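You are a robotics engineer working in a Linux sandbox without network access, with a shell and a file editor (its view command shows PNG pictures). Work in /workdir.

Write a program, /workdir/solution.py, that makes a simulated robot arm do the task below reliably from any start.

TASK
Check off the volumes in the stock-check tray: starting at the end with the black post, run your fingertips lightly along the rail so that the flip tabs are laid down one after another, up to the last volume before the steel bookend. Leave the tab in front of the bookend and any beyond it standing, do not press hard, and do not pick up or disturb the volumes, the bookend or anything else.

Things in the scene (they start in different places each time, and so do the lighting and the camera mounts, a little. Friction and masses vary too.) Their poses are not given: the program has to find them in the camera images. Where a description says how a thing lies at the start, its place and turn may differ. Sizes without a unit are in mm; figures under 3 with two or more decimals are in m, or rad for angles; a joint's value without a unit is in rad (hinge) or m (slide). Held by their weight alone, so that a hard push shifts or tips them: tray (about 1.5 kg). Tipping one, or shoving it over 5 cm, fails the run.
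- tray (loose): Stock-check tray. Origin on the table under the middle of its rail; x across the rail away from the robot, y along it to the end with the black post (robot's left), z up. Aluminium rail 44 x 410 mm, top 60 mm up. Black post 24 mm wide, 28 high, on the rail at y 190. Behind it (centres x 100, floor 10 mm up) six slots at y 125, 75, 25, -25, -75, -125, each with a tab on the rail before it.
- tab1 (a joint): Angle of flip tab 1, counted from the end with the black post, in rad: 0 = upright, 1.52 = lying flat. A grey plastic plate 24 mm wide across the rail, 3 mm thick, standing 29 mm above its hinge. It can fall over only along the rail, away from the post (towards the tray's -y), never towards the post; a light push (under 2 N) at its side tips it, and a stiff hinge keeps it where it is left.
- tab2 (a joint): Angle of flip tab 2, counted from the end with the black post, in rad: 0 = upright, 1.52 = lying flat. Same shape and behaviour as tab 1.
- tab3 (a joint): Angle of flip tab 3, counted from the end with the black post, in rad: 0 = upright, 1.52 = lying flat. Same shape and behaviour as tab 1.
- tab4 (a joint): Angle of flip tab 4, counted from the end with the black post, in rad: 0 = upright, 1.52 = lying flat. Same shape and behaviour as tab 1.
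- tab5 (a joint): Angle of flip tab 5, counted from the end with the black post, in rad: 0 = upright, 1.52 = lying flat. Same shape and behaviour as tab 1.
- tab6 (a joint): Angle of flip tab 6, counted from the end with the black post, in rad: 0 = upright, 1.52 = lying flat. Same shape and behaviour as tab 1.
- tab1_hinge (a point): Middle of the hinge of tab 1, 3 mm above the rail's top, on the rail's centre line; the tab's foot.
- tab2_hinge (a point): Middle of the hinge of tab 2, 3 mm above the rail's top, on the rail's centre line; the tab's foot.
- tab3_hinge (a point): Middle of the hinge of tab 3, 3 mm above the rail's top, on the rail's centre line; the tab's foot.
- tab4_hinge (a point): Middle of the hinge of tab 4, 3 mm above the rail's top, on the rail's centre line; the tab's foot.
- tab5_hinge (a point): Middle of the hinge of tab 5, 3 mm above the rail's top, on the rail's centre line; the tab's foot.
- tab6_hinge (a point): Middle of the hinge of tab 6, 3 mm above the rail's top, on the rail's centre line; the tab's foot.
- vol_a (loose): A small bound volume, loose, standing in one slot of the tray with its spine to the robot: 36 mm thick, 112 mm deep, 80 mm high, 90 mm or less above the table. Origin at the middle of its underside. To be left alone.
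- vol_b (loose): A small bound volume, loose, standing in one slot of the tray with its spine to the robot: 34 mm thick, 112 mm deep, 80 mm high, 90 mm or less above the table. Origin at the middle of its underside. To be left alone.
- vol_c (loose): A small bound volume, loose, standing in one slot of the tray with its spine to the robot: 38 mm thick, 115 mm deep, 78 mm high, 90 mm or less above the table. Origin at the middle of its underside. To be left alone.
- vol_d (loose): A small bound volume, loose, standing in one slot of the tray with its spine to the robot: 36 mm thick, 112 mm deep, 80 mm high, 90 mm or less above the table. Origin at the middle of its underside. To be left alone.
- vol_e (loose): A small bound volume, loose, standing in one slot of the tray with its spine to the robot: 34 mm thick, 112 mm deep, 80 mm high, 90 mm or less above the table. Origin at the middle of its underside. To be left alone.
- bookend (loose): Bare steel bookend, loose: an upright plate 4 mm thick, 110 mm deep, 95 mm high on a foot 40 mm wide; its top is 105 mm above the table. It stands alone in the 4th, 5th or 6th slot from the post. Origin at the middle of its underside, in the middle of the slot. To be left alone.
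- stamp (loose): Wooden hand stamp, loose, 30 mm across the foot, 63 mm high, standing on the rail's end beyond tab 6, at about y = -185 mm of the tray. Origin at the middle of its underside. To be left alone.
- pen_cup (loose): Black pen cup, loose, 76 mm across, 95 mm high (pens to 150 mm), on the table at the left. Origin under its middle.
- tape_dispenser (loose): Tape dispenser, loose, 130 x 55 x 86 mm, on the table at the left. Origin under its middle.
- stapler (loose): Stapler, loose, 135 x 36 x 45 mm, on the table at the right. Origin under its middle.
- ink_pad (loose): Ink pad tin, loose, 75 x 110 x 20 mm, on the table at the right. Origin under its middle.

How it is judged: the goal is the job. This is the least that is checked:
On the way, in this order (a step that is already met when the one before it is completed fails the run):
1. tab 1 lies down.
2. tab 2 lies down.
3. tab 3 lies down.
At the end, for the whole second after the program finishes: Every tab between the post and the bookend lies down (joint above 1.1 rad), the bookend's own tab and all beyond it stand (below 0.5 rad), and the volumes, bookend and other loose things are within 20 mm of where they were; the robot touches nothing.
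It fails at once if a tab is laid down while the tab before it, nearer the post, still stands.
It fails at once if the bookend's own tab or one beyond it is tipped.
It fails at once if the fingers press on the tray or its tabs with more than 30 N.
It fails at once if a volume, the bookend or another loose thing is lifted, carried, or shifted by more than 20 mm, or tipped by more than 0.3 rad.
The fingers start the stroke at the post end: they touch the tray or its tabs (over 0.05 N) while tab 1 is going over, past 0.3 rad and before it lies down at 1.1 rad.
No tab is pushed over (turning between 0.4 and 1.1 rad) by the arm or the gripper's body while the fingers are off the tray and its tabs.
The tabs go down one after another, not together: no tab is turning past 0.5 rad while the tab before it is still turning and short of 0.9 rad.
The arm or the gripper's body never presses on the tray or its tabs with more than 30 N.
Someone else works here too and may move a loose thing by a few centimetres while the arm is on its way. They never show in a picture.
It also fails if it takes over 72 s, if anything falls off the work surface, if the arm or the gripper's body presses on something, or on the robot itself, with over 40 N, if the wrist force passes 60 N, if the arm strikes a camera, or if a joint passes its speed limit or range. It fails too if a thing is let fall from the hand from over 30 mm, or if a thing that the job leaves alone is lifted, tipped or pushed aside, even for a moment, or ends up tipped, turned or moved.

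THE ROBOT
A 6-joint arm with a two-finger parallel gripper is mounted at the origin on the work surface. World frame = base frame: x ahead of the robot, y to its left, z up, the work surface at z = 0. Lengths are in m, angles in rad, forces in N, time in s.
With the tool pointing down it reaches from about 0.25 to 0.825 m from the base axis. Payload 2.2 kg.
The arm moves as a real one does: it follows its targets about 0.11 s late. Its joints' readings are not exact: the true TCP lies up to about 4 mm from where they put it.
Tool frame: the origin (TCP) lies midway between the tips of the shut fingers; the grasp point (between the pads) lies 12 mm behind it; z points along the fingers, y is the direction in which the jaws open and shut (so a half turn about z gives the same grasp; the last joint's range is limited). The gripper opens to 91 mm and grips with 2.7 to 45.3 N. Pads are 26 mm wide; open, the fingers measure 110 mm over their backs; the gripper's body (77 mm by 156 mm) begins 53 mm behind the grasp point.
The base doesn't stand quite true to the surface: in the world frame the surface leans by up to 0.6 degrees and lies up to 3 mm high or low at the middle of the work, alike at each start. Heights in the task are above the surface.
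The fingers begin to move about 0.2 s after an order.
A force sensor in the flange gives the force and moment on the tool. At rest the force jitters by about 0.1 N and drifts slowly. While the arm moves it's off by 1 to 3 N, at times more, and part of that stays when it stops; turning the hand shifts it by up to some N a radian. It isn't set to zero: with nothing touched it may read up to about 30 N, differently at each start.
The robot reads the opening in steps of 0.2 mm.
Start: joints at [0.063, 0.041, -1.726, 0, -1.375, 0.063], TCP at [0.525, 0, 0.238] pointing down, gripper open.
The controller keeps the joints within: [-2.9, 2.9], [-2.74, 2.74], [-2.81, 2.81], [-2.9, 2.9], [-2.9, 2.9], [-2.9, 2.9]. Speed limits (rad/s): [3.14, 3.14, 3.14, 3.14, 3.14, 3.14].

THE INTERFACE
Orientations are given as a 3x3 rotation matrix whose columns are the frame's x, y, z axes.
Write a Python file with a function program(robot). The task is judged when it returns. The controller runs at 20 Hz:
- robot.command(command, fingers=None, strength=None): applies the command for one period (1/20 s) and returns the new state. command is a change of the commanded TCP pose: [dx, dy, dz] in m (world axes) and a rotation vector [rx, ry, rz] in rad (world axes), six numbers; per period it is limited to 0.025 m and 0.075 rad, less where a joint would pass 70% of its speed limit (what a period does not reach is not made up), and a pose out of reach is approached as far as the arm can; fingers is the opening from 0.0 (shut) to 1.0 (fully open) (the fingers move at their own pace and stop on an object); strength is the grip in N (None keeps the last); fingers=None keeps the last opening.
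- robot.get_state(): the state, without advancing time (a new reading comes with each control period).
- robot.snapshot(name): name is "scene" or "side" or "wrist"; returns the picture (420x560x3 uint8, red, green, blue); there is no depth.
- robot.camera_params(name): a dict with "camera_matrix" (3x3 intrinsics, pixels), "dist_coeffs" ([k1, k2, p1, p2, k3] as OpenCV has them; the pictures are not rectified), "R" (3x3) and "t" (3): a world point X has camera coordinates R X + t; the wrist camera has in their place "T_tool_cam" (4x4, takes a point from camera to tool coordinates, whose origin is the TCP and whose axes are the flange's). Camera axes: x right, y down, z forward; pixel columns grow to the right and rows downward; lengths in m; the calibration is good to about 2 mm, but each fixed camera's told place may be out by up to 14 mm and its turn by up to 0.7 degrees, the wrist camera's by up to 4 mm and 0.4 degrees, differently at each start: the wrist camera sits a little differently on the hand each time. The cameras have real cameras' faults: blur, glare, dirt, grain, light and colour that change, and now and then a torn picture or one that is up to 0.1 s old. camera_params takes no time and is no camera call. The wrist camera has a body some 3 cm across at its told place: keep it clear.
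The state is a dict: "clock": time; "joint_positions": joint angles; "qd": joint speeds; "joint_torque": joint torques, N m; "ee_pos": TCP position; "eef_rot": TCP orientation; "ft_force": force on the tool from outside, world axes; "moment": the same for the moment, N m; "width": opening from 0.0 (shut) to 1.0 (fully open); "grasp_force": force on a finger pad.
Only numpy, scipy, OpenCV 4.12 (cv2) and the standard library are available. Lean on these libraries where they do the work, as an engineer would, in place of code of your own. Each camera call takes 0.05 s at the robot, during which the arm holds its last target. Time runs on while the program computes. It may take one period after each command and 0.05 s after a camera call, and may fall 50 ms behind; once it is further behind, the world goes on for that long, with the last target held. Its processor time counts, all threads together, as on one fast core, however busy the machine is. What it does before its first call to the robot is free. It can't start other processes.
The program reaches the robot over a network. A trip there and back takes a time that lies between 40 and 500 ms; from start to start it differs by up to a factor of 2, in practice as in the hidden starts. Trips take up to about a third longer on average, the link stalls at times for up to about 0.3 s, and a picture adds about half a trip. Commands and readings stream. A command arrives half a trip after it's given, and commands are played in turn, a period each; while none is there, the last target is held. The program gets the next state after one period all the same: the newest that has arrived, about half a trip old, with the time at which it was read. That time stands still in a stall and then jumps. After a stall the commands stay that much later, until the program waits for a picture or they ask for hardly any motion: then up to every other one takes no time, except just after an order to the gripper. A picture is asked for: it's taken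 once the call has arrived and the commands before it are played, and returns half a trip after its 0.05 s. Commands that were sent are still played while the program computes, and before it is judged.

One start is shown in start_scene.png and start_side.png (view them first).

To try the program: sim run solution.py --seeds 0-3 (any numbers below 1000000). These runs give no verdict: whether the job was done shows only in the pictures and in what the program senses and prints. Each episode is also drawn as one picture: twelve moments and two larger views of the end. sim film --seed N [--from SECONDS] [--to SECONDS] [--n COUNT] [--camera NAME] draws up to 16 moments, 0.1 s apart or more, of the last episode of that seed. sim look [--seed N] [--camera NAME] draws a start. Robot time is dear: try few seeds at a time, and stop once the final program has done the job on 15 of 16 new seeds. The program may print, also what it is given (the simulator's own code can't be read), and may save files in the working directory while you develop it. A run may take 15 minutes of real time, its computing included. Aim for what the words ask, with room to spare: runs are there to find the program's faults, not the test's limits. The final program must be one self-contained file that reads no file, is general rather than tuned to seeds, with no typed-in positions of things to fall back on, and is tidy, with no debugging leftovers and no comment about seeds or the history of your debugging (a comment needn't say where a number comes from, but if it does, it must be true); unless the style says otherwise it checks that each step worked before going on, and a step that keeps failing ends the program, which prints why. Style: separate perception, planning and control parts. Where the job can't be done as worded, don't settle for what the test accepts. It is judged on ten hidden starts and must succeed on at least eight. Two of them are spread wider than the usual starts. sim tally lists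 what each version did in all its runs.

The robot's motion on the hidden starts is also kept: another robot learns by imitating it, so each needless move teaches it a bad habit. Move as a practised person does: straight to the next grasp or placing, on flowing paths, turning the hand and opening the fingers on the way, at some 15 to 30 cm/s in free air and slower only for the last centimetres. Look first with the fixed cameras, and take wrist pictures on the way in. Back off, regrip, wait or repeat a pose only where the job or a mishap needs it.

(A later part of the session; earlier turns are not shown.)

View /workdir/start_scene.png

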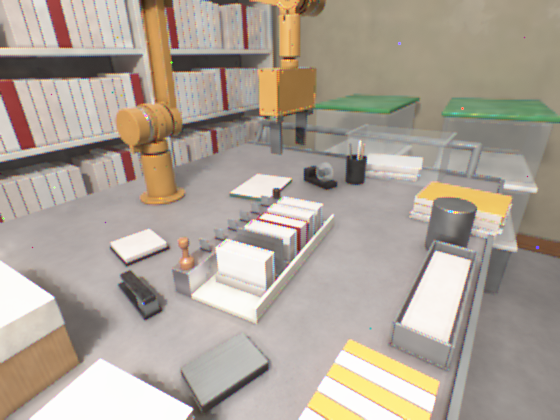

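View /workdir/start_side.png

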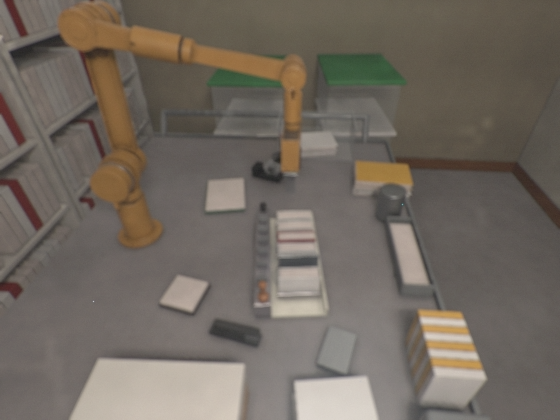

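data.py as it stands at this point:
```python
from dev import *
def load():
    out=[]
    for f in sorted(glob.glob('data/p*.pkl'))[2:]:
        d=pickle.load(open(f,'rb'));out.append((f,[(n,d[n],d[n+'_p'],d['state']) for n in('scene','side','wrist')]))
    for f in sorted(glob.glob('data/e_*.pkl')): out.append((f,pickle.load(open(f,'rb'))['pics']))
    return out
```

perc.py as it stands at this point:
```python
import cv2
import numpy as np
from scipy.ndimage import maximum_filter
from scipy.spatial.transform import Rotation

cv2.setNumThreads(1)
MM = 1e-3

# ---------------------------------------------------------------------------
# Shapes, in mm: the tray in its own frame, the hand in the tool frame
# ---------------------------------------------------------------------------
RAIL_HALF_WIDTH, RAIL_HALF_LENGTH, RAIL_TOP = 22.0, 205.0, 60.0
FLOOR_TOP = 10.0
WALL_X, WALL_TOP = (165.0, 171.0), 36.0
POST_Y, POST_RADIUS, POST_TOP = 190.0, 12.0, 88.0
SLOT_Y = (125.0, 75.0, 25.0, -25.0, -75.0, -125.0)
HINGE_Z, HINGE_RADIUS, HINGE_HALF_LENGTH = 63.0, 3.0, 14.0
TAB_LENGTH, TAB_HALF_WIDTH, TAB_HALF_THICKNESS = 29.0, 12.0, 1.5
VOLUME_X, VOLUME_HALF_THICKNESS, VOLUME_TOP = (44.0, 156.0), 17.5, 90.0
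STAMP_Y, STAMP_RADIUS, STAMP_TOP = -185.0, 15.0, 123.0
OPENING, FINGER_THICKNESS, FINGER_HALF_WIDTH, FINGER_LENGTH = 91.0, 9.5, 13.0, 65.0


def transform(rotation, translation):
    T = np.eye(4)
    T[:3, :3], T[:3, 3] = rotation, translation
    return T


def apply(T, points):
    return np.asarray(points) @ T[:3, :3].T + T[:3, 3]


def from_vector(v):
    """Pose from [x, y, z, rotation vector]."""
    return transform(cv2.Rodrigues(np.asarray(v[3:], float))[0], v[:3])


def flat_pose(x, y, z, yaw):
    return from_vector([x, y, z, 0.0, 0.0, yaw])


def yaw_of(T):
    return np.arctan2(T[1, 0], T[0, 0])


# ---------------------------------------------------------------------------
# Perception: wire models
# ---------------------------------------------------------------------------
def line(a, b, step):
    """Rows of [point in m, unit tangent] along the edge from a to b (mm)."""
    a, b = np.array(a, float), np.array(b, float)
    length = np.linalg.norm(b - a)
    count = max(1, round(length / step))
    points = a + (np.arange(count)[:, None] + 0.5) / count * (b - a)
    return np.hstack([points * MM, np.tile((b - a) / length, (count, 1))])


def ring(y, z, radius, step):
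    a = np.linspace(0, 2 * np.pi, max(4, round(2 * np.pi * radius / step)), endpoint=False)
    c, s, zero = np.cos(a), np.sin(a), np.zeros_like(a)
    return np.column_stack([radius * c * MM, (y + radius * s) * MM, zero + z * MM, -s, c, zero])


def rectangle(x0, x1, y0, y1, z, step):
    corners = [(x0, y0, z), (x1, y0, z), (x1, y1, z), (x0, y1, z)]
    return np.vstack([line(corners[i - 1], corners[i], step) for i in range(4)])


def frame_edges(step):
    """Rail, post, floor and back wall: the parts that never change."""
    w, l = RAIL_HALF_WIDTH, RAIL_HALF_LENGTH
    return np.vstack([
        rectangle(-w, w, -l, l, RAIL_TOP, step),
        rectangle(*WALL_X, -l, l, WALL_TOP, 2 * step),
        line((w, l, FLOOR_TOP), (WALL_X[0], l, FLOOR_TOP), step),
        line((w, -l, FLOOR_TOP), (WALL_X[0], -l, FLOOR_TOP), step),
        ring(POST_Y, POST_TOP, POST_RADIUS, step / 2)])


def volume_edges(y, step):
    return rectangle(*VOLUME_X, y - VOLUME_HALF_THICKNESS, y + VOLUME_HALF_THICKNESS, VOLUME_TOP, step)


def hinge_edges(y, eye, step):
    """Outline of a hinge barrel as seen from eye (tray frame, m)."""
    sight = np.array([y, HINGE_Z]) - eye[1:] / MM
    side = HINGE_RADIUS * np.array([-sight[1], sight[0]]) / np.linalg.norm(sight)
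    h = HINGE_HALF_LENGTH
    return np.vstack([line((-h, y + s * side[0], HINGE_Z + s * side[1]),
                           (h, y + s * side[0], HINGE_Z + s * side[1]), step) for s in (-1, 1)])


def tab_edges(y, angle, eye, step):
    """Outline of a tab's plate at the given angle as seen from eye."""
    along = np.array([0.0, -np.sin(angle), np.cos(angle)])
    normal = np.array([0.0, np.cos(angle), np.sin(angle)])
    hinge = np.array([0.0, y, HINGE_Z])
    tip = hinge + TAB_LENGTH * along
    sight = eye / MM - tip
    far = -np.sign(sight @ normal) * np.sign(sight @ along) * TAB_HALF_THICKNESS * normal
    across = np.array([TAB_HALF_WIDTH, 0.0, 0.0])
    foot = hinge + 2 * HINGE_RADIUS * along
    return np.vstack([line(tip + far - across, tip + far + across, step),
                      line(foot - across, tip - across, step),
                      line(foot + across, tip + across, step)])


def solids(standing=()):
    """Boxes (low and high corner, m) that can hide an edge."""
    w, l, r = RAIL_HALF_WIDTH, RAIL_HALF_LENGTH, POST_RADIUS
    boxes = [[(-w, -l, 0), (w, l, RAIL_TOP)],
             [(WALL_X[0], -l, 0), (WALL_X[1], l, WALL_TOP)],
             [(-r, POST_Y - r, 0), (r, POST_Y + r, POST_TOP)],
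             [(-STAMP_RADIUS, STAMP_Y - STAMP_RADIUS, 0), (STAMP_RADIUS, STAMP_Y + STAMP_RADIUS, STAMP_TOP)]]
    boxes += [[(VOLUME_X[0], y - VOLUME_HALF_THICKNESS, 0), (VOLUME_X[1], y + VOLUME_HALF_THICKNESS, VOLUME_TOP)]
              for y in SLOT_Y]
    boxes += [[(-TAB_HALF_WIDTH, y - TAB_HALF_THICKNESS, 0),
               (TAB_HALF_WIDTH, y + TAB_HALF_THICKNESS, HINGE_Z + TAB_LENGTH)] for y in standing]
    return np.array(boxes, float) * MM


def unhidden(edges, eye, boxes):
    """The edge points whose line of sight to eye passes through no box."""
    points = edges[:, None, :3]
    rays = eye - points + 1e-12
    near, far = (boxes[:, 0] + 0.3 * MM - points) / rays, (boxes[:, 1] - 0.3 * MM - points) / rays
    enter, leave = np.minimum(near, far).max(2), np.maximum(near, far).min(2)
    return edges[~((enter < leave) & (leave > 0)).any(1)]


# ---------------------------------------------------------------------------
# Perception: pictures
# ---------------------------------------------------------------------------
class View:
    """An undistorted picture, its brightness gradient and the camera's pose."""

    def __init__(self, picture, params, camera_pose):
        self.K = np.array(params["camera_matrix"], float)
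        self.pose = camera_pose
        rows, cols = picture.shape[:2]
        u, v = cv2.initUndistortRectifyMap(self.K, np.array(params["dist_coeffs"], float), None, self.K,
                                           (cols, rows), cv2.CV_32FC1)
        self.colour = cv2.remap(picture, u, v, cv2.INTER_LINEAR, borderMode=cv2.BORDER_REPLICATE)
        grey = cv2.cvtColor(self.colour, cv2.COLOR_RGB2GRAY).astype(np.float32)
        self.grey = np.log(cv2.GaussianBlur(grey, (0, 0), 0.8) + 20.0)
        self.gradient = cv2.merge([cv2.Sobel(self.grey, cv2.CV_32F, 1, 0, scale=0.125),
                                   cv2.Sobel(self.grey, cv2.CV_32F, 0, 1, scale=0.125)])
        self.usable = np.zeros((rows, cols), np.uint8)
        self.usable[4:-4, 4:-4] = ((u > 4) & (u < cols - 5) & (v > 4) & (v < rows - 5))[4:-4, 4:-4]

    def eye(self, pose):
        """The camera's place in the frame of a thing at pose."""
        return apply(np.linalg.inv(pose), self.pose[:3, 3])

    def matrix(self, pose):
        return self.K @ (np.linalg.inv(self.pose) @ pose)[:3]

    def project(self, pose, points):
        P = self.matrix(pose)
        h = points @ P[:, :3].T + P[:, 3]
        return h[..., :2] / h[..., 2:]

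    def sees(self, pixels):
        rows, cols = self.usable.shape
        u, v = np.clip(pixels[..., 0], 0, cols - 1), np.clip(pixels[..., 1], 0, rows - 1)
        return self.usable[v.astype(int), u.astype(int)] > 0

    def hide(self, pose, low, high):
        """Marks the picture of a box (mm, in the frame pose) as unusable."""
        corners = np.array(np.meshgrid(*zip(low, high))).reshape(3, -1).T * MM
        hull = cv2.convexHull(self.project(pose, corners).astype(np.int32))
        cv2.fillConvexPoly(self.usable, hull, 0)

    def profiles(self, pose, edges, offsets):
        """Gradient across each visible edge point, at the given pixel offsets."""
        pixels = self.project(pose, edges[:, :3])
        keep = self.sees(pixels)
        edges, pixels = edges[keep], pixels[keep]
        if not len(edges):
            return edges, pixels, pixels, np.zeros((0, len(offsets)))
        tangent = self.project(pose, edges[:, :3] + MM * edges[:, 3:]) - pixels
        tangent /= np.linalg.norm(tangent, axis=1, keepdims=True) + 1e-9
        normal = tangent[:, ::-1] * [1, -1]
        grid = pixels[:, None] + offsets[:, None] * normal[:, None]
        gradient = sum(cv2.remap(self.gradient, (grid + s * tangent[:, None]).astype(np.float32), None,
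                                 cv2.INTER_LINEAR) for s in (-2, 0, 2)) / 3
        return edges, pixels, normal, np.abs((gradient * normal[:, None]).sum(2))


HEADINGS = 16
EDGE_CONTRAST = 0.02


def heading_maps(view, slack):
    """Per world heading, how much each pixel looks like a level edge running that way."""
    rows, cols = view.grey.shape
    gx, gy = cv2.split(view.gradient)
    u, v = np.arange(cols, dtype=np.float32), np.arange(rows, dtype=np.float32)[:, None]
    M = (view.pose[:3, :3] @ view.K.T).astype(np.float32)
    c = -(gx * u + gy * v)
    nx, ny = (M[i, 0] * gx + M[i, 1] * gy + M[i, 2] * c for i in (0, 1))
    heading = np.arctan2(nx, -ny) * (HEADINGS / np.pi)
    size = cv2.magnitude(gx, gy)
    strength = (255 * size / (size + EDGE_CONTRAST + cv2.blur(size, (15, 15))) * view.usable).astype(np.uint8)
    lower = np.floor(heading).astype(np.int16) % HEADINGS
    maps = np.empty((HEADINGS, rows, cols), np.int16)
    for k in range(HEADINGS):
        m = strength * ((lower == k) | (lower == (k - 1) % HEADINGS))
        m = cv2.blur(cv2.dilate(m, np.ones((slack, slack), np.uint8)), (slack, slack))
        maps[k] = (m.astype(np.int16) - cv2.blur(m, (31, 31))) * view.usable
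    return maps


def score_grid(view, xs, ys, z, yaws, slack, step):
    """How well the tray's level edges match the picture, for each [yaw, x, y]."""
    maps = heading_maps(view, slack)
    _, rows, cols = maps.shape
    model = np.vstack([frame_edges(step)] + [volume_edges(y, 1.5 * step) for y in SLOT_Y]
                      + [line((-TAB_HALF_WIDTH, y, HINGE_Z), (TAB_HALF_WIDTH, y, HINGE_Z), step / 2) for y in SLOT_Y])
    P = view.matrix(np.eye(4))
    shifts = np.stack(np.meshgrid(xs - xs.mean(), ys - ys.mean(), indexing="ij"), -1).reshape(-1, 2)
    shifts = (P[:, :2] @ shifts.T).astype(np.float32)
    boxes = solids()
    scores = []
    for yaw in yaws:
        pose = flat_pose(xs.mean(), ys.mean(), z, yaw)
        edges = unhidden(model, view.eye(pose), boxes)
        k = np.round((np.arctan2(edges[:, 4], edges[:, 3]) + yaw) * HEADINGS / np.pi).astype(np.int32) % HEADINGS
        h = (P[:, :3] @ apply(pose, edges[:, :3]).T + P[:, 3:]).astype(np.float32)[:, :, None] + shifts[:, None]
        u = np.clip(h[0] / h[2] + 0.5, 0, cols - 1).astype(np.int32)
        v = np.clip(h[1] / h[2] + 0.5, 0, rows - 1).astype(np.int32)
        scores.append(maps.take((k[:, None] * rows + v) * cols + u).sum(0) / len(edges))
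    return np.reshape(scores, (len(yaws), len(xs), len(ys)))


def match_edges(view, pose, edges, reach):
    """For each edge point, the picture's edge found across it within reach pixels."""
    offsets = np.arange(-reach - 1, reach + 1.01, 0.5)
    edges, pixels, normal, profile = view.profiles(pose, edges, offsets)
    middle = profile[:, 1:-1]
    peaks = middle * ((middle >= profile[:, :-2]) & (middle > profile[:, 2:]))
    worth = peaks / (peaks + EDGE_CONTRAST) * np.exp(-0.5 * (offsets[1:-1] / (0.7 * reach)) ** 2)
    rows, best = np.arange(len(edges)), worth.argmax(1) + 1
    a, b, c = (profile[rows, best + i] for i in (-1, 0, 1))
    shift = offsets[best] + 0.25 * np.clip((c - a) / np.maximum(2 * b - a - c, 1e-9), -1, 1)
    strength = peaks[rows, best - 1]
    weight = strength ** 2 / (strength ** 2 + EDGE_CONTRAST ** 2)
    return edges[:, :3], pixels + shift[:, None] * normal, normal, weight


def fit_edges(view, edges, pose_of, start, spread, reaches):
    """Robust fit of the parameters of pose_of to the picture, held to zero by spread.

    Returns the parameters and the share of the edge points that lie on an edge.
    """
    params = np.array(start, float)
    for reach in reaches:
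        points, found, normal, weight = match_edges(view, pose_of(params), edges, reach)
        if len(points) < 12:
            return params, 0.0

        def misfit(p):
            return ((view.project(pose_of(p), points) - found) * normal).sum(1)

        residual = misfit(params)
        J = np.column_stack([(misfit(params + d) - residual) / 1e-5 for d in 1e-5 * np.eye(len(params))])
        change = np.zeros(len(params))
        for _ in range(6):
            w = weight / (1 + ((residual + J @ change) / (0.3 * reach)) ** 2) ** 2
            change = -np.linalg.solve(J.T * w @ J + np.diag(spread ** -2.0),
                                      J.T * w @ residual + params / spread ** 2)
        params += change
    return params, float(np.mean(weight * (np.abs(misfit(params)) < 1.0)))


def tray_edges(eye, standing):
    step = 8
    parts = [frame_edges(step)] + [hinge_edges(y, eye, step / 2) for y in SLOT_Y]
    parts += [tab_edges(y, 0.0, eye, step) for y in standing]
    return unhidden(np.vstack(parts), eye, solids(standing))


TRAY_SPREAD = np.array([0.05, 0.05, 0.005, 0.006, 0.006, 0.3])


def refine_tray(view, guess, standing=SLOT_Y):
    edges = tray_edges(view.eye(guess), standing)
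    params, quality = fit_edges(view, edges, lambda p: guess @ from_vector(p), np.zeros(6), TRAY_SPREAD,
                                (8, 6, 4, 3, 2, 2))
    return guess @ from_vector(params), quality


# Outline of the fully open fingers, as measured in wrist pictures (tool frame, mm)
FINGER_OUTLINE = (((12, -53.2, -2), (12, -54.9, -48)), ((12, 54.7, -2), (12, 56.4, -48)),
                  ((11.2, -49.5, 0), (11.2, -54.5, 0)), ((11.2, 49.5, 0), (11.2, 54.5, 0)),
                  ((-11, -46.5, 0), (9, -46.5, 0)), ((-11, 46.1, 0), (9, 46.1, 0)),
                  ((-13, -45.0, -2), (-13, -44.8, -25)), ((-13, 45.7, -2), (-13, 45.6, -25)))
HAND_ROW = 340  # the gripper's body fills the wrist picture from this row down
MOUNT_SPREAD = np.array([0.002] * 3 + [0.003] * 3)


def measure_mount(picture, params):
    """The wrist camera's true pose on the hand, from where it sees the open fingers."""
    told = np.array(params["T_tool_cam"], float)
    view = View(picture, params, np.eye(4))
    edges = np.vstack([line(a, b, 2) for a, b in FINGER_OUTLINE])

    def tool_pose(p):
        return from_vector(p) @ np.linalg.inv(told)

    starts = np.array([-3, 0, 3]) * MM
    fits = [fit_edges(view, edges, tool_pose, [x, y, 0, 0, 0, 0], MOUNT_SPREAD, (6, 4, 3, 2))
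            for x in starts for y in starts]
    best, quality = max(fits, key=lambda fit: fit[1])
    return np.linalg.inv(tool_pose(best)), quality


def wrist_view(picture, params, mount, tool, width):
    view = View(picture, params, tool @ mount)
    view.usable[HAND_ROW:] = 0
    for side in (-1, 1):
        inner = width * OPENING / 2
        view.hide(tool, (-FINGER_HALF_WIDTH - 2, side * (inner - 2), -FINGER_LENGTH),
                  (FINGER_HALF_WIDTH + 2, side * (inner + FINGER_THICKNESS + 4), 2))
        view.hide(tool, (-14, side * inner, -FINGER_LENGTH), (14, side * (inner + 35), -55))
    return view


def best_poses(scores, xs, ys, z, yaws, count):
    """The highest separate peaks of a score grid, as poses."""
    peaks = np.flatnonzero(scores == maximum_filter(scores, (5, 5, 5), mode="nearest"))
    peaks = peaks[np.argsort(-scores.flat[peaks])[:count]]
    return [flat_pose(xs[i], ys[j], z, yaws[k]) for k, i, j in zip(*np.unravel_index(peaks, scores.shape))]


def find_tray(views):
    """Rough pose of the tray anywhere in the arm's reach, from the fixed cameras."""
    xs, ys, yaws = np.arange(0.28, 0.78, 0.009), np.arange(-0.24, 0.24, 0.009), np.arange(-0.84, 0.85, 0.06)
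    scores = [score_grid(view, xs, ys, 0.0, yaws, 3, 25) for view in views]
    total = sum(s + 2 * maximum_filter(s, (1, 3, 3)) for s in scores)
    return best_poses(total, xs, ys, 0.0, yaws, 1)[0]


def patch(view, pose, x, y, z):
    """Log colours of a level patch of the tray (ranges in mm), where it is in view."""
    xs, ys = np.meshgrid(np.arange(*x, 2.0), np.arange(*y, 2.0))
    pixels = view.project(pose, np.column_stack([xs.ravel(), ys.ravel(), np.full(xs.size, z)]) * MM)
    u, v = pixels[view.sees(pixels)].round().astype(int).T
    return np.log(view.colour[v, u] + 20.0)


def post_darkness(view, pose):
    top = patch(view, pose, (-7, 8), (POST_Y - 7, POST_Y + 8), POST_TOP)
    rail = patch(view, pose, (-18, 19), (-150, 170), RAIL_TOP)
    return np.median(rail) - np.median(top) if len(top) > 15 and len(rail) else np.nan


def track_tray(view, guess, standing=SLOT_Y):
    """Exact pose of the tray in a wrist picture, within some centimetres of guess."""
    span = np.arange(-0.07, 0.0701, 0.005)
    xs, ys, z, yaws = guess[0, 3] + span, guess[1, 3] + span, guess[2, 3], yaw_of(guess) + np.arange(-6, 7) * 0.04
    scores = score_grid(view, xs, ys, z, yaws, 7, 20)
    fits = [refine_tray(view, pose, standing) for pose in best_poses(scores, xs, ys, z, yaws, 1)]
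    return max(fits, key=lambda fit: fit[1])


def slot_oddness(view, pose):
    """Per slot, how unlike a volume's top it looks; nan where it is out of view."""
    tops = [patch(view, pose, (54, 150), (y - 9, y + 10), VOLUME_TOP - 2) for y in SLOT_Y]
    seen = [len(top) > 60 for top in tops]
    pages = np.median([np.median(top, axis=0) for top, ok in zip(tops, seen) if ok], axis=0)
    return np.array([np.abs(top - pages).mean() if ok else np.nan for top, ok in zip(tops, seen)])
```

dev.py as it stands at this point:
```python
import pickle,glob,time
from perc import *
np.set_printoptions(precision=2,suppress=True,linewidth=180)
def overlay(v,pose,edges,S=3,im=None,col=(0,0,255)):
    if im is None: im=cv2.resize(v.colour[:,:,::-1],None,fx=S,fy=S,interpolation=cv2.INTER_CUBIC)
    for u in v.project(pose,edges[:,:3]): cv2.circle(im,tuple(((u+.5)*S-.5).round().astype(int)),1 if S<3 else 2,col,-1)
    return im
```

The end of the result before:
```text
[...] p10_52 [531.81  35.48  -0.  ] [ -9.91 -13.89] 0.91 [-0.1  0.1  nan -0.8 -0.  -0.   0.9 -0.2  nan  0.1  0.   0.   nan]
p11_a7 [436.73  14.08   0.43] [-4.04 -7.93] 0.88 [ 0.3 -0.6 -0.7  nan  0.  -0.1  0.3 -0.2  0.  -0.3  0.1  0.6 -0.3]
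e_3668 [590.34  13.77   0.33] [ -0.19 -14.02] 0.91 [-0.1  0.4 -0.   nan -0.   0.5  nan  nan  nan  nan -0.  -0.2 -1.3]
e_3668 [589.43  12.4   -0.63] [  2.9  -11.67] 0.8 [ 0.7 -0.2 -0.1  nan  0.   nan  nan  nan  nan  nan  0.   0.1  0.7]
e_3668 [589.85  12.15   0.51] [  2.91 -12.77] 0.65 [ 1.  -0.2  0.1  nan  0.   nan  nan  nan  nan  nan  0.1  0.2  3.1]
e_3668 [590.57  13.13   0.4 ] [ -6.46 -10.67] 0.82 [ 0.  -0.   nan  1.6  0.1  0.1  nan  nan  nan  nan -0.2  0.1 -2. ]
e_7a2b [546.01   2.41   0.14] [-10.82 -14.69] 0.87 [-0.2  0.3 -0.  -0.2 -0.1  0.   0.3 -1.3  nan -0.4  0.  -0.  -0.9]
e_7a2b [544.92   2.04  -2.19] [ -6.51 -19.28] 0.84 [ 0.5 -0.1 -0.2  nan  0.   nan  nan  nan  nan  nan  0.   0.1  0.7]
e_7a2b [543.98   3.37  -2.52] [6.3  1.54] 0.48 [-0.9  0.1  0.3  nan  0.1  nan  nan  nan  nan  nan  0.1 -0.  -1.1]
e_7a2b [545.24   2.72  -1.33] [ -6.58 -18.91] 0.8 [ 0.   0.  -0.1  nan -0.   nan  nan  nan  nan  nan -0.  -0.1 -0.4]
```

```bash
cd /workdir; cat > solution.py <<'E'
"""Check off the volumes in the stock-check tray.

The tray is found by matching a wire model to the pictures: roughly with the fixed
cameras, exactly with the wrist camera. The shut fingertips then make one light stroke
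along the rail, from the post to the last tab before the bookend, and a last wrist
picture checks every tab.
"""
import cv2
import numpy as np
from scipy.ndimage import convolve1d, maximum_filter
from scipy.spatial.transform import Rotation

cv2.setNumThreads(1)
MM = 1e-3


class Failure(Exception):
    """A step that could not be made to work."""


# ---------------------------------------------------------------------------
# Shapes, in mm: the tray in its own frame, the hand in the tool frame
# ---------------------------------------------------------------------------
RAIL_HALF_WIDTH, RAIL_HALF_LENGTH, RAIL_TOP, RAIL_CHAMFER = 22.0, 205.0, 60.0, 1.2
FLOOR_TOP = 10.0
WALL_X, WALL_TOP = (164.5, 172.0), 36.0
POST_Y, POST_RADIUS, POST_TOP, POST_CHAMFER = 190.0, 12.0, 88.0, 0.7
SLOT_Y = (125.0, 75.0, 25.0, -25.0, -75.0, -125.0)
BOOKEND_SLOTS = (3, 4, 5)
HINGE_Z, HINGE_RADIUS, HINGE_HALF_LENGTH = 63.0, 3.2, 14.4
TAB_LENGTH, TAB_HALF_WIDTH, TAB_HALF_THICKNESS, TAB_FLAT = 29.0, 12.0, 1.5, 1.52
VOLUME_X, VOLUME_HALF_THICKNESS, VOLUME_TOP = (44.0, 156.0), 17.5, 90.0
STAMP_Y, STAMP_RADIUS, STAMP_TOP = -185.0, 15.0, 123.0

OPENING, FINGER_THICKNESS, FINGER_HALF_WIDTH, FINGER_LENGTH = 91.0, 9.5, 13.0, 65.0
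# Outline of the fully open fingers, as measured in wrist pictures
FINGER_OUTLINE = (((12, -53.2, -2), (12, -54.9, -48)), ((12, 54.7, -2), (12, 56.4, -48)),
                  ((11.2, -49.5, 0), (11.2, -54.5, 0)), ((11.2, 49.5, 0), (11.2, 54.5, 0)),
                  ((-11, -46.5, 0), (9, -46.5, 0)), ((-11, 46.1, 0), (9, 46.1, 0)),
                  ((-13, -45.0, -2), (-13, -44.8, -25)), ((-13, 45.7, -2), (-13, 45.6, -25)))


def transform(rotation, translation):
    T = np.eye(4)
    T[:3, :3], T[:3, 3] = rotation, translation
    return T


def apply(T, points):
    return np.asarray(points) @ T[:3, :3].T + T[:3, 3]


def from_vector(v):
    """Pose from [x, y, z, rotation vector]."""
    return transform(cv2.Rodrigues(np.asarray(v[3:], float))[0], v[:3])


def flat_pose(x, y, z, yaw):
    return from_vector([x, y, z, 0.0, 0.0, yaw])


def yaw_of(T):
    return np.arctan2(T[1, 0], T[0, 0])


# ---------------------------------------------------------------------------
# Perception: wire models, as rows of [point in m, unit tangent]
# ---------------------------------------------------------------------------
def line(a, b, step):
    a, b = np.array(a, float), np.array(b, float)
    length = np.linalg.norm(b - a)
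    count = max(1, round(length / step))
    points = a + (np.arange(count)[:, None] + 0.5) / count * (b - a)
    return np.hstack([points * MM, np.tile((b - a) / length, (count, 1))])


def rectangle(x0, x1, y0, y1, z, step):
    corners = [(x0, y0, z), (x1, y0, z), (x1, y1, z), (x0, y1, z)]
    return np.vstack([line(corners[i - 1], corners[i], step) for i in range(4)])


def post_edges(step):
    radius = POST_RADIUS - POST_CHAMFER
    a = np.linspace(0, 2 * np.pi, round(2 * np.pi * radius / step), endpoint=False)
    c, s, zero = np.cos(a), np.sin(a), np.zeros_like(a)
    return np.column_stack([radius * c * MM, (POST_Y + radius * s) * MM, zero + POST_TOP * MM, -s, c, zero])


def frame_edges(step):
    """Rail, back wall, floor and post."""
    w, l, c = RAIL_HALF_WIDTH, RAIL_HALF_LENGTH, RAIL_CHAMFER
    return np.vstack([rectangle(c - w, w - c, c - l, l - c, RAIL_TOP, step),
                      rectangle(*WALL_X, -l, l, WALL_TOP, 2 * step),
                      line((w, l, FLOOR_TOP), (WALL_X[0], l, FLOOR_TOP), step),
                      line((w, -l, FLOOR_TOP), (WALL_X[0], -l, FLOOR_TOP), step),
                      post_edges(step / 2)])


def layout_edges(step):
    """The level edges of the whole tray, volumes included, for a rough search."""
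    parts = [frame_edges(step)]
    for y in SLOT_Y:
        parts += [rectangle(*VOLUME_X, y - VOLUME_HALF_THICKNESS, y + VOLUME_HALF_THICKNESS, VOLUME_TOP, 1.5 * step),
                  line((-TAB_HALF_WIDTH, y, HINGE_Z), (TAB_HALF_WIDTH, y, HINGE_Z), step / 2)]
    return np.vstack(parts)


def hinge_edges(y, eye, step):
    """Outline of a hinge's barrel as seen from eye (tray frame, m)."""
    sight = np.array([y, HINGE_Z]) - eye[1:] / MM
    dy, dz = HINGE_RADIUS * np.array([-sight[1], sight[0]]) / np.linalg.norm(sight)
    h = HINGE_HALF_LENGTH
    return np.vstack([line((-h, y + dy, HINGE_Z + dz), (h, y + dy, HINGE_Z + dz), step),
                      line((-h, y - dy, HINGE_Z - dz), (h, y - dy, HINGE_Z - dz), step),
                      line((h, y - 2, HINGE_Z + 1), (h, y + 2, HINGE_Z + 1), step / 2)])


def tab_edges(y, angle, eye, step):
    """The tip and the two sides of a tab at the given angle, as seen from eye."""
    along = np.array([0.0, -np.sin(angle), np.cos(angle)])
    normal = np.array([0.0, np.cos(angle), np.sin(angle)])
    across = np.array([TAB_HALF_WIDTH, 0.0, 0.0])
    hinge = np.array([0.0, y, HINGE_Z])
    foot, tip = hinge + 2 * HINGE_RADIUS * along, hinge + TAB_LENGTH * along
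    sight = eye / MM - tip
    rim = tip - np.sign(sight @ normal) * np.sign(sight @ along) * TAB_HALF_THICKNESS * normal
    return [line(rim - across, rim + across, step),
            line(foot - across, tip - across, step),
            line(foot + across, tip + across, step)]


def solids():
    """Boxes (low and high corner, m) that can hide an edge."""
    w, l, r, s = RAIL_HALF_WIDTH - RAIL_CHAMFER, RAIL_HALF_LENGTH - RAIL_CHAMFER, POST_RADIUS, STAMP_RADIUS
    boxes = [[(-w, -l, 0), (w, l, RAIL_TOP)],
             [(WALL_X[0], -l, 0), (WALL_X[1], l, WALL_TOP)],
             [(-r, POST_Y - r, 0), (r, POST_Y + r, POST_TOP)],
             [(-s, STAMP_Y - s, 0), (s, STAMP_Y + s, STAMP_TOP)]]
    for y in SLOT_Y:
        boxes += [[(VOLUME_X[0], y - VOLUME_HALF_THICKNESS, 0), (VOLUME_X[1], y + VOLUME_HALF_THICKNESS, VOLUME_TOP)],
                  [(-TAB_HALF_WIDTH, y - 2 * HINGE_RADIUS, 0),
                   (TAB_HALF_WIDTH, y + TAB_HALF_THICKNESS, HINGE_Z + TAB_LENGTH)]]
    return np.array(boxes, float) * MM


def unhidden(edges, eye):
    """The edge points that no solid hides from eye."""
    boxes, points = solids(), edges[:, None, :3]
    rays = eye - points + 1e-12
    low, high = (boxes[:, 0] + 0.3 * MM - points) / rays, (boxes[:, 1] - 0.3 * MM - points) / rays
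    enter, leave = np.minimum(low, high).max(2), np.maximum(low, high).min(2)
    return edges[~((enter < leave) & (leave > 0)).any(1)]


# ---------------------------------------------------------------------------
# Perception: pictures and edge matching
# ---------------------------------------------------------------------------
EDGE_CONTRAST = 0.02  # log-brightness gradient per pixel of a faint edge
HEADINGS = 16
HAND_ROW = 340        # the gripper's body fills the wrist picture below this row


class View:
    """An undistorted picture, its brightness gradient and the camera's pose."""

    def __init__(self, picture, params, pose):
        self.K = np.array(params["camera_matrix"], float)
        self.pose = pose
        rows, cols = picture.shape[:2]
        u, v = cv2.initUndistortRectifyMap(self.K, np.array(params["dist_coeffs"], float), None, self.K,
                                           (cols, rows), cv2.CV_32FC1)
        self.colour = cv2.remap(picture, u, v, cv2.INTER_LINEAR, borderMode=cv2.BORDER_REPLICATE)
        grey = cv2.cvtColor(self.colour, cv2.COLOR_RGB2GRAY).astype(np.float32)
        grey = np.log(cv2.GaussianBlur(grey, (0, 0), 0.8) + 20.0)
        self.gradient = cv2.merge([cv2.Sobel(grey, cv2.CV_32F, 1, 0, scale=0.125),
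                                   cv2.Sobel(grey, cv2.CV_32F, 0, 1, scale=0.125)])
        self.usable = np.zeros((rows, cols), np.uint8)
        self.usable[4:-4, 4:-4] = ((u > 4) & (u < cols - 5) & (v > 4) & (v < rows - 5))[4:-4, 4:-4]

    def eye(self, pose):
        """The camera's place in the frame of a thing at pose."""
        return apply(np.linalg.inv(pose), self.pose[:3, 3])

    def matrix(self, pose):
        return self.K @ (np.linalg.inv(self.pose) @ pose)[:3]

    def project(self, pose, points):
        P = self.matrix(pose)
        h = points @ P[:, :3].T + P[:, 3]
        return h[:, :2] / h[:, 2:]

    def sees(self, pixels):
        rows, cols = self.usable.shape
        u, v = np.clip(pixels, 0, [cols - 1, rows - 1]).astype(int).T
        return self.usable[v, u] > 0

    def hide(self, pose, low, high):
        """Marks the picture of a box (mm, in the frame pose) as unusable."""
        corners = np.array(np.meshgrid(*zip(low, high))).reshape(3, -1).T * MM
        cv2.fillConvexPoly(self.usable, cv2.convexHull(self.project(pose, corners).astype(np.int32)), 0)

    def profiles(self, pose, edges, offsets):
        """The edge points in view, their pixels and normals, and the gradient across them."""
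        pixels = self.project(pose, edges[:, :3])
        seen = self.sees(pixels)
        edges, pixels = edges[seen], pixels[seen]
        if not len(edges):
            return edges[:, :3], pixels, pixels, np.zeros((0, len(offsets)))
        tangent = self.project(pose, edges[:, :3] + MM * edges[:, 3:]) - pixels
        tangent /= np.linalg.norm(tangent, axis=1, keepdims=True) + 1e-9
        normal = tangent[:, ::-1] * [1, -1]
        grid = pixels[:, None] + offsets[:, None] * normal[:, None]
        gradient = sum(cv2.remap(self.gradient, (grid + s * tangent[:, None]).astype(np.float32), None,
                                 cv2.INTER_LINEAR) for s in (-2, 0, 2)) / 3
        return edges[:, :3], pixels, normal, np.abs((gradient * normal[:, None]).sum(2))


def fixed_view(picture, params):
    return View(picture, params, np.linalg.inv(transform(params["R"], params["t"])))


def wrist_view(picture, params, mount, state):
    """A wrist picture with the hand masked out."""
    tool = transform(state["eef_rot"], state["ee_pos"])
    view = View(picture, params, tool @ mount)
    view.usable[HAND_ROW:] = 0
    inner, half = state["width"] * OPENING / 2, FINGER_HALF_WIDTH + 1
    for side in (-1, 1):
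        view.hide(tool, (-half, side * (inner - 2), -FINGER_LENGTH), (half, side * (inner + FINGER_THICKNESS + 2), 1))
        view.hide(tool, (-half, side * inner, -FINGER_LENGTH), (half, side * (inner + 35), 10 - FINGER_LENGTH))
    return view


def heading_maps(view, slack):
    """Per world heading, how much each pixel looks like a level edge running that way."""
    rows, cols = view.usable.shape
    gx, gy = cv2.split(view.gradient)
    u, v = np.arange(cols, dtype=np.float32), np.arange(rows, dtype=np.float32)[:, None]
    M = (view.pose[:3, :3] @ view.K.T).astype(np.float32)
    offset = -(gx * u + gy * v)
    nx, ny = (M[i, 0] * gx + M[i, 1] * gy + M[i, 2] * offset for i in (0, 1))
    heading = np.floor(np.arctan2(nx, -ny) * (HEADINGS / np.pi)).astype(np.int16) % HEADINGS
    size = cv2.magnitude(gx, gy)
    strength = (255 * size / (size + EDGE_CONTRAST + cv2.blur(size, (15, 15))) * view.usable).astype(np.uint8)
    maps = np.empty((HEADINGS, rows, cols), np.int16)
    for k in range(HEADINGS):
        m = strength * ((heading == k) | (heading == (k - 1) % HEADINGS))
        m = cv2.blur(cv2.dilate(m, np.ones((slack, slack), np.uint8)), (slack, slack))
        maps[k] = (m.astype(np.int16) - cv2.blur(m, (31, 31))) * view.usable
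    return maps


def score_grid(view, xs, ys, yaws, slack):
    """How well the tray's layout matches the picture, within slack pixels, for each [yaw, x, y]."""
    maps, model = heading_maps(view, slack), layout_edges(22)
    _, rows, cols = maps.shape
    P = view.matrix(np.eye(4))
    shifts = np.reshape(np.meshgrid(xs - xs.mean(), ys - ys.mean(), indexing="ij"), (2, -1))
    shifts = (P[:, :2] @ shifts).astype(np.float32)
    scores = []
    for yaw in yaws:
        pose = flat_pose(xs.mean(), ys.mean(), 0.0, yaw)
        edges = unhidden(model, view.eye(pose))
        k = np.round((np.arctan2(edges[:, 4], edges[:, 3]) + yaw) * HEADINGS / np.pi).astype(np.int32) % HEADINGS
        h = (P[:, :3] @ apply(pose, edges[:, :3]).T + P[:, 3:]).astype(np.float32)[:, :, None] + shifts[:, None]
        u = np.clip(h[0] / h[2] + 0.5, 0, cols - 1).astype(np.int32)
        v = np.clip(h[1] / h[2] + 0.5, 0, rows - 1).astype(np.int32)
        scores.append(maps.take((k[:, None] * rows + v) * cols + u).mean(0))
    return np.reshape(scores, (len(yaws), len(xs), len(ys)))


def best_pose(scores, xs, ys, yaws):
    k, i, j = np.unravel_index(scores.argmax(), scores.shape)
    return flat_pose(xs[i], ys[j], 0.0, yaws[k])


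def match_edges(view, pose, edges, reach):
    """For each edge point in view, the picture's edge found across it within reach pixels."""
    offsets = np.arange(-reach - 1, reach + 1.01, 0.5)
    points, pixels, normal, profile = view.profiles(pose, edges, offsets)
    middle = profile[:, 1:-1]
    peaks = middle * ((middle >= profile[:, :-2]) & (middle > profile[:, 2:]))
    worth = peaks / (peaks + EDGE_CONTRAST) * np.exp(-0.5 * (offsets[1:-1] / (0.7 * reach)) ** 2)
    rows, best = np.arange(len(points)), worth.argmax(1) + 1
    a, b, c = (profile[rows, best + i] for i in (-1, 0, 1))
    shift = offsets[best] + 0.25 * np.clip((c - a) / np.maximum(2 * b - a - c, 1e-9), -1, 1)
    strength = peaks[rows, best - 1] ** 2
    return points, pixels + shift[:, None] * normal, normal, strength / (strength + (EDGE_CONTRAST / 2) ** 2)


def fit_edges(view, edges, pose_of, start, spread, reaches):
    """Robust fit of the parameters of pose_of to the picture, drawn to zero within spread.

    Returns the pose and the share of the edge points in view that lie on an edge.
    """
    params = np.array(start, float)
    for reach in reaches:
        points, found, normal, weight = match_edges(view, pose_of(params), edges, reach)
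        if len(points) < 25:
            return pose_of(params), 0.0

        def misfit(p):
            return ((view.project(pose_of(p), points) - found) * normal).sum(1)

        residual = misfit(params)
        J = np.column_stack([(misfit(params + d) - residual) / 1e-5 for d in 1e-5 * np.eye(len(params))])
        change = np.zeros(len(params))
        for _ in range(6):
            w = weight / (1 + ((residual + J @ change) / (0.4 * reach)) ** 2) ** 2
            change = -np.linalg.solve(J.T * w @ J + np.diag(spread ** -2.0),
                                      J.T * w @ residual + params / spread ** 2)
        params += change
    return pose_of(params), float(np.mean(weight * (np.abs(misfit(params)) < 1.0)))


# ---------------------------------------------------------------------------
# Perception: camera mount, tray, bookend and tabs
# ---------------------------------------------------------------------------
MOUNT_SPREAD = np.array([0.002, 0.002, 0.002, 0.003, 0.003, 0.003])
TRAY_SPREAD = np.array([0.05, 0.05, 0.005, 0.003, 0.002, 0.3])
GOOD_FIT = 0.45


def measure_mount(picture, params):
    """The wrist camera's pose on the hand, from where it sees the open fingers, and the fit's quality."""
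    view = View(picture, params, np.eye(4))
    told = np.linalg.inv(params["T_tool_cam"])
    edges = np.vstack([line(a, b, 2) for a, b in FINGER_OUTLINE])
    starts = np.array([-3, 0, 3]) * MM
    fits = [fit_edges(view, edges, lambda p: from_vector(p) @ told, [x, y, 0, 0, 0, 0], MOUNT_SPREAD, (6, 4, 3, 2))
            for x in starts for y in starts]
    tool, quality = max(fits, key=lambda fit: fit[1])
    return np.linalg.inv(tool), quality


def find_tray(views):
    """Rough pose of the tray, anywhere before the robot, from the fixed cameras."""
    xs, ys, yaws = np.arange(0.28, 0.78, 0.009), np.arange(-0.24, 0.24, 0.009), np.arange(-0.84, 0.85, 0.06)
    scores = [score_grid(view, xs, ys, yaws, 3) for view in views]
    # The cameras disagree by a centimetre or two, so neighbouring cells support each other.
    return best_pose(sum(s + 2 * maximum_filter(s, (1, 3, 3)) for s in scores), xs, ys, yaws)


def track_tray(view, guess):
    """Exact pose of the tray in a wrist picture, within 7 cm of guess, and the fit's quality."""
    span = np.arange(-14, 15) * 0.005
    xs, ys, yaws = guess[0, 3] + span, guess[1, 3] + span, yaw_of(guess) + np.arange(-8, 9) * 0.035
    rough = best_pose(score_grid(view, xs, ys, yaws, 7), xs, ys, yaws)
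    eye = view.eye(rough)
    edges = unhidden(np.vstack([frame_edges(8)] + [hinge_edges(y, eye, 4) for y in SLOT_Y]), eye)
    starts = np.array([-2.5, 0, 2.5]) * MM
    fits = [fit_edges(view, edges, lambda p: rough @ from_vector(p), [x, y, 0, 0, 0, 0], TRAY_SPREAD,
                      (8, 6, 4, 3, 2, 2)) for x in starts for y in starts]
    return max(fits, key=lambda fit: fit[1])


def slot_oddness(view, tray):
    """Per slot, how unlike the top of a volume it looks; nan where it is out of view."""
    x, dy = np.reshape(np.meshgrid(np.arange(VOLUME_X[0] + 10, VOLUME_X[1] - 6, 2), np.arange(-9, 10, 2)), (2, -1))
    tops = {}
    for slot, y in enumerate(SLOT_Y):
        pixels = view.project(tray, np.column_stack([x, y + dy, np.full(len(x), VOLUME_TOP - 2)]) * MM)
        u, v = pixels[view.sees(pixels)].round().astype(int).T
        if len(u) > 100:
            tops[slot] = np.log(view.colour[v, u] + 20.0)
    oddness = np.full(len(SLOT_Y), np.nan)
    if len(tops) >= 3:
        pages = np.median([np.median(top, axis=0) for top in tops.values()], axis=0)
        for slot, top in tops.items():
            oddness[slot] = np.abs(top - pages).mean()
    return oddness


def bookend_slot(view, tray):
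    """Index of the one slot that clearly holds no volume, or None."""
    oddness = slot_oddness(view, tray)
    seen = sorted((oddness[slot], slot) for slot in BOOKEND_SLOTS if np.isfinite(oddness[slot]))
    if len(seen) >= 2 and seen[-1][0] > max(0.2, 2.5 * seen[-2][0]):
        return seen[-1][1]
    return None


def tab_angles(view, tray):
    """Each tab's angle: the one whose outline best matches the picture; nan if out of view."""
    eye, angles, offsets = view.eye(tray), np.linspace(0, TAB_FLAT, 39), np.array([-0.5, 0.0, 0.5])

    def support(edges):
        gradient = view.profiles(tray, edges, offsets)[3]
        if len(gradient) < len(edges):
            return np.nan
        gradient = gradient.max(1)
        return np.mean(gradient / (gradient + 2 * EDGE_CONTRAST))

    scores = np.array([[sum(support(e) for e in tab_edges(y, angle, eye, 3)) for angle in angles] for y in SLOT_Y])
    return np.where(np.isnan(scores).any(1), np.nan, angles[scores.argmax(1)])


# ---------------------------------------------------------------------------
# Planning: routes are lists of (point in the tray's frame in mm, speed towards it in m/s)
# ---------------------------------------------------------------------------
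PERIOD = 0.05
FREE_SPEED, NEAR_SPEED, STROKE_SPEED = 0.25, 0.11, 0.075
TURN_SPEED = 0.8
SURVEY_POINT = (0.0, 40.0, 215.0)  # the wrist camera sees every slot from here
HOVER_Z, CHECK_Z = 112.0, 200.0
STROKE_Z = RAIL_TOP + 11.0         # clear of the hinges, and low enough to lay the tabs nearly flat
RUN_UP = 31.0                      # before a tab; for tab 1 this is between it and the post
FOLLOW_THROUGH = 37.0              # of the leading finger past the last hinge: beyond the tab's tip, short of the next


def approach_route(first):
    return [((0.0, SLOT_Y[first] + RUN_UP, HOVER_Z), FREE_SPEED)]


def stroke_route(first, last, z):
    """Down before tab first, along the rail over tab last, and up to where all tabs are in view."""
    start, end = SLOT_Y[first] + RUN_UP, SLOT_Y[last] - FOLLOW_THROUGH + FINGER_THICKNESS
    return [((0.0, start, HOVER_Z), NEAR_SPEED),
            ((0.0, start - 3, z + 6), NEAR_SPEED),
            ((0.0, SLOT_Y[first] - 5, z), 0.8 * STROKE_SPEED),
            ((0.0, end, z), STROKE_SPEED),
            ((0.0, end + 4, z + 25), NEAR_SPEED),
            ((-10.0, SLOT_Y[last] + 35, CHECK_Z), FREE_SPEED)]


def trajectory(pose, tray, route):
    """TCP positions and orientations, one per period, from pose along route with the corners rounded.

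    The hand points down and turns on the first leg until its jaws shut along the rail.
    """
    start = Rotation.from_matrix(pose[:3, :3])
    turn = (Rotation.from_euler("xz", [np.pi, yaw_of(tray)]) * start.inv()).as_rotvec()
    points = np.vstack([pose[:3, 3], apply(tray, np.array([point for point, _ in route]) * MM)])
    durations = np.linalg.norm(np.diff(points, axis=0), axis=1) / [speed for _, speed in route]
    durations[0] = max(durations[0], np.linalg.norm(turn) / TURN_SPEED, 1e-3)
    knots = np.column_stack([points, np.arange(len(points)) > 0])
    times = np.concatenate([[0.0], np.cumsum(durations)])
    window = np.hanning(11)[1:-1]
    margin = len(window) // 2
    clock = np.arange(1 - margin, np.ceil(times[-1] / PERIOD) + margin + 1) * PERIOD
    samples = np.column_stack([np.interp(clock, times, column) for column in knots.T])
    samples = convolve1d(samples, window / window.sum(), axis=0, mode="nearest")
    return samples[:, :3], (Rotation.from_rotvec(samples[:, 3:] * turn) * start).as_matrix()


# ---------------------------------------------------------------------------
# Control
# ---------------------------------------------------------------------------
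FORCE_LIMIT = 13.0
GRIP = 10.0


class Arm:
    """Streams trajectories with the fingers shut, and keeps track of the commanded pose."""

    def __init__(self, robot):
        self.robot = robot
        self.target = self.measured_pose()

    def measured_pose(self):
        state = self.robot.get_state()
        return transform(state["eef_rot"], state["ee_pos"])

    def step_to(self, position, rotation):
        turn = Rotation.from_matrix(rotation @ self.target[:3, :3].T).as_rotvec()
        command = np.concatenate([position - self.target[:3, 3], turn])
        self.target = transform(rotation, position)
        return self.robot.command(command, fingers=0.0, strength=GRIP)

    def hold(self, periods):
        for _ in range(periods):
            self.step_to(self.target[:3, 3], self.target[:3, :3])

    def follow(self, tray, route):
        """Runs the route and lets the arm settle. If the hand meets resistance, lifts it and returns False."""
        rest = np.array(self.robot.get_state()["ft_force"])
        for position, rotation in zip(*trajectory(self.target, tray, route)):
            if np.linalg.norm(self.step_to(position, rotation)["ft_force"] - rest) > FORCE_LIMIT:
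                self.lift(tray)
                return False
        self.hold(5)
        return True

    def lift(self, tray):
        x, y, z = apply(np.linalg.inv(tray), self.target[:3, 3]) / MM
        for position, rotation in zip(*trajectory(self.target, tray, [((x, y, max(z, HOVER_Z + 20)), FREE_SPEED)])):
            self.step_to(position, rotation)
        self.hold(5)

    def still_picture(self):
        """A wrist picture, its camera parameters and the state, taken with the arm at rest."""
        for _ in range(5):
            picture, state = self.robot.snapshot("wrist"), self.robot.get_state()
            if np.abs(state["qd"]).max() < 0.03:
                if np.linalg.norm(state["ee_pos"] - self.target[:3, 3]) > 4 * MM:
                    self.target = self.measured_pose()
                return picture, self.robot.camera_params("wrist"), state
        raise Failure("the arm does not come to rest")


# ---------------------------------------------------------------------------
# The job
# ---------------------------------------------------------------------------
TRIES = 3
LAID_DOWN, STANDING = 1.15, 0.5


class StockCheck:
    def __init__(self, robot):
        self.robot = robot
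        self.arm = Arm(robot)
        self.mount = None
        self.tray = None

    def find_tray(self):
        self.tray = find_tray([fixed_view(self.robot.snapshot(name), self.robot.camera_params(name))
                               for name in ("scene", "side")])

    def calibrate(self):
        """Measures the wrist camera's mount while the fingers are still open; returns the view used."""
        for _ in range(TRIES):
            picture, params, state = self.arm.still_picture()
            self.mount, quality = measure_mount(picture, params)
            if quality > GOOD_FIT:
                return wrist_view(picture, params, self.mount, state)
        raise Failure("the wrist camera cannot make out the fingers")

    def track(self, view):
        tray, quality = track_tray(view, self.tray)
        if quality > GOOD_FIT:
            self.tray = tray
        return quality > GOOD_FIT

    def look(self):
        """Updates the tray's pose from a new wrist picture, and returns the view."""
        for _ in range(TRIES):
            picture, params, state = self.arm.still_picture()
            view = wrist_view(picture, params, self.mount, state)
            if self.track(view):
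                return view
            self.find_tray()
        raise Failure("the wrist camera cannot make out the tray")

    def travel(self, route):
        if not self.arm.follow(self.tray, route):
            raise Failure("the hand met something on its way")

    def find_bookend(self, view):
        """The bookend's slot, from view if that shows it and otherwise from above the tray."""
        slot = bookend_slot(view, self.tray) if self.track(view) else None
        for attempt in range(TRIES):
            if slot is not None:
                break
            self.travel([(np.subtract(SURVEY_POINT, (0, 50 * attempt, 0)), FREE_SPEED)])
            slot = bookend_slot(self.look(), self.tray)
        if slot is None:
            raise Failure("cannot tell which slot holds the bookend")
        return slot

    def first_standing_tab(self, bookend):
        """Index of the first tab before the bookend that is not down yet, or None."""
        for _ in range(TRIES):
            angles = tab_angles(self.look(), self.tray)
            if np.isfinite(angles[:bookend + 1]).all() and angles[bookend] < STANDING:
                return next((tab for tab in range(bookend) if angles[tab] < LAID_DOWN), None)
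        raise Failure(f"the tabs are out of view or the bookend's is tipped: angles {angles.round(2)}")

    def run(self):
        self.find_tray()
        bookend = self.find_bookend(self.calibrate())
        first, z = 0, STROKE_Z
        for _ in range(TRIES):
            self.travel(approach_route(first))
            self.look()  # the tray may have been moved meanwhile
            light = self.arm.follow(self.tray, stroke_route(first, bookend - 1, z))
            if not light:
                self.travel(stroke_route(first, bookend - 1, z)[-1:])
            first = self.first_standing_tab(bookend)
            if first is None:
                return bookend
            z += -2.0 if light else 2.5
        raise Failure(f"tab {first + 1} does not lie down")


def program(robot):
    try:
        count = StockCheck(robot).run()
        print(f"Done: {count} tabs laid down, the bookend's tab left standing.")
    except Failure as failure:
        print(f"Stopped: {failure}.")
E
sed -i 's/^from perc import/from solution import/' dev.py
cat > t8.py <<'E'
from data import *
for f,P in load():
    g=find_tray([fixed_view(im,p) for n,im,p,s in P[:2]]);m,mq=measure_mount(P[2][1],P[2][2])
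    for n,im,p,s in P[2:]:
        v=wrist_view(im,p,m,s);T,q=track_tray(v,g)
        print(f[5:11],T[:3,3]*1e3,T[:2,2]*1e3,'z155 %.1f'%(apply(T,[0,.155,.06])[2]*1e3),round(q,2),round(mq,2),bookend_slot(v,T),tab_angles(v,T))
P,R=trajectory(transform(np.diag([1,-1,-1.]),[0,.156,.112]),np.eye(4),stroke_route(0,2,71));print((P[:,1:]*1e3).round(1).tolist())
E
OMP_NUM_THREADS=1 python3 t8.py
```

```text
p02_2e [590.08  13.43   0.41] [ 0.65 -2.89] z155 60.9 0.87 0.97 None [0.52 0.4  0.2  0.04 0.2  0.04]
p03_c9 [582.38 -10.21   2.13] [ 0.18 -4.43] z155 62.8 0.8 0.97 3 [0.52 0.36 0.16 0.08 0.2  0.04]
p04_83 [453.9  -22.84   0.11] [-0.75 -5.37] z155 60.9 0.74 0.97 5 [0.12 0.12 0.12  nan  nan  nan]
p05_d1 [548.66  39.65  -1.1 ] [-0.34 -0.3 ] z155 59.0 0.95 0.96 4 [0.16 0.   0.2  0.12 0.2  0.08]
p06_7c [532.82 -93.63  -1.07] [-0.45 -4.38] z155 59.6 0.81 0.98 5 [0.   0.   0.2  0.24 0.04 0.  ]
p07_27 [457.26  35.29   1.69] [-0.9  -7.02] z155 62.8 0.79 0.91 5 [ nan  nan 0.04 0.16  nan  nan]
p08_6f [489.87 -30.51   1.  ] [ 0.21 -4.88] z155 61.8 0.84 0.95 5 [0.44 0.32 0.08  nan 0.16 0.04]
p09_b2 [500.94  20.82   2.41] [-0.3  -4.93] z155 63.2 0.89 0.91 4 [ nan 0.16 0.12 0.16 0.12 0.16]
p10_52 [531.37  35.92   1.6 ] [-0.99 -6.71] z155 62.7 0.92 0.98 5 [0.08 0.2  0.2  0.2  0.2  0.16]
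p11_a7 [436.73  14.39   1.04] [-1.69 -5.33] z155 61.9 0.87 0.81 4 [ nan 0.12 0.04 0.    nan  nan]
e_3668 [590.1   13.44   0.3 ] [ 0.61 -2.75] z155 60.7 0.87 0.97 None [0.52 0.4  0.2  0.04 0.2  0.04]
e_3668 [590.12  12.32  -0.  ] [ 0.44 -3.34] z155 60.5 0.8 0.97 None [0.12 0.16 0.08  nan  nan  nan]
e_3668 [588.38  13.65  -1.65] [ 0.34 -0.71] z155 58.5 0.66 0.97 None [ nan 0.32  nan  nan  nan  nan]
e_3668 [590.05  13.3    1.62] [ 0.45 -5.34] z155 62.4 0.92 0.97 4 [1.36 1.4  1.36 1.32 1.24 0.04]
e_7a2b [545.72   2.98   1.82] [-0.99 -5.22] z155 62.6 0.82 0.97 3 [0.24 0.24 0.08 0.2  0.04 0.08]
e_7a2b [544.7    1.09  -0.98] [-0.68 -2.03] z155 59.4 0.64 0.97 None [0.2  0.2  0.08  nan  nan  nan]
e_7a2b [546.22   0.32   0.93] [-0.23 -1.8 ] z155 61.2 0.56 0.97 None [ nan 0.16  nan  nan  nan  nan]
e_7a2b [545.19   2.73   0.8 ] [-0.95 -3.17] z155 61.3 0.73 0.97 3 [1.48 1.44 1.36 0.2  0.    nan]
[[156.0, 111.9], [156.0, 111.4], [155.8, 110.2], [155.7, 108.1], [155.4, 104.8], [155.0, 100.5], [154.6, 95.6], [154.0, 90.5], [153.1, 85.9], [151.8, 82.0], [150.0, 79.1], [147.8, 77.1], [145.2, 75.9], [142.4, 75.1], [139.4, 74.5], [136.5, 74.0], [133.5, 73.5], [130.6, 72.9], [127.6, 72.4], [124.5, 72.0], [121.3, 71.6], [118.0, 71.3], [114.5, 71.1], [110.9, 71.0], [107.2, 71.0], [103.5, 71.0], [99.7, 71.0], [96.0, 71.0], [92.2, 71.0], [88.5, 71.0], [84.7, 71.0], [81.0, 71.0], [77.2, 71.0], [73.5, 71.0], [69.7, 71.0], [66.0, 71.0], [62.2, 71.0], [58.5, 71.0], [54.7, 71.0], [51.0, 71.0], [47.2, 71.0], [43.5, 71.0], [39.7, 71.0], [36.0, 71.0], [32.2, 71.0], [28.5, 71.0], [24.7, 71.0], [21.0, 71.0], [17.2, 71.0], [13.5, 71.0], [9.8, 71.1], [6.3, 71.5], [3.5, 72.5], [1.3, 74.4], [0.1, 77.4], [-0.1, 81.5], [0.8, 86.9], [2.8, 93.5], [5.9, 101.2], [10.0, 110.0], [15.1, 119.8], [20.8, 130.2], [26.8, 141.0], [32.9, 151.8], [38.9, 162.6], [44.7, 172.8], [49.8, 181.9], [54.0, 189.3], [56.9, 194.6], [58.8, 197.8], [59.6, 199.4], [59.9, 199.9], [60.0, 200.0]]
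```

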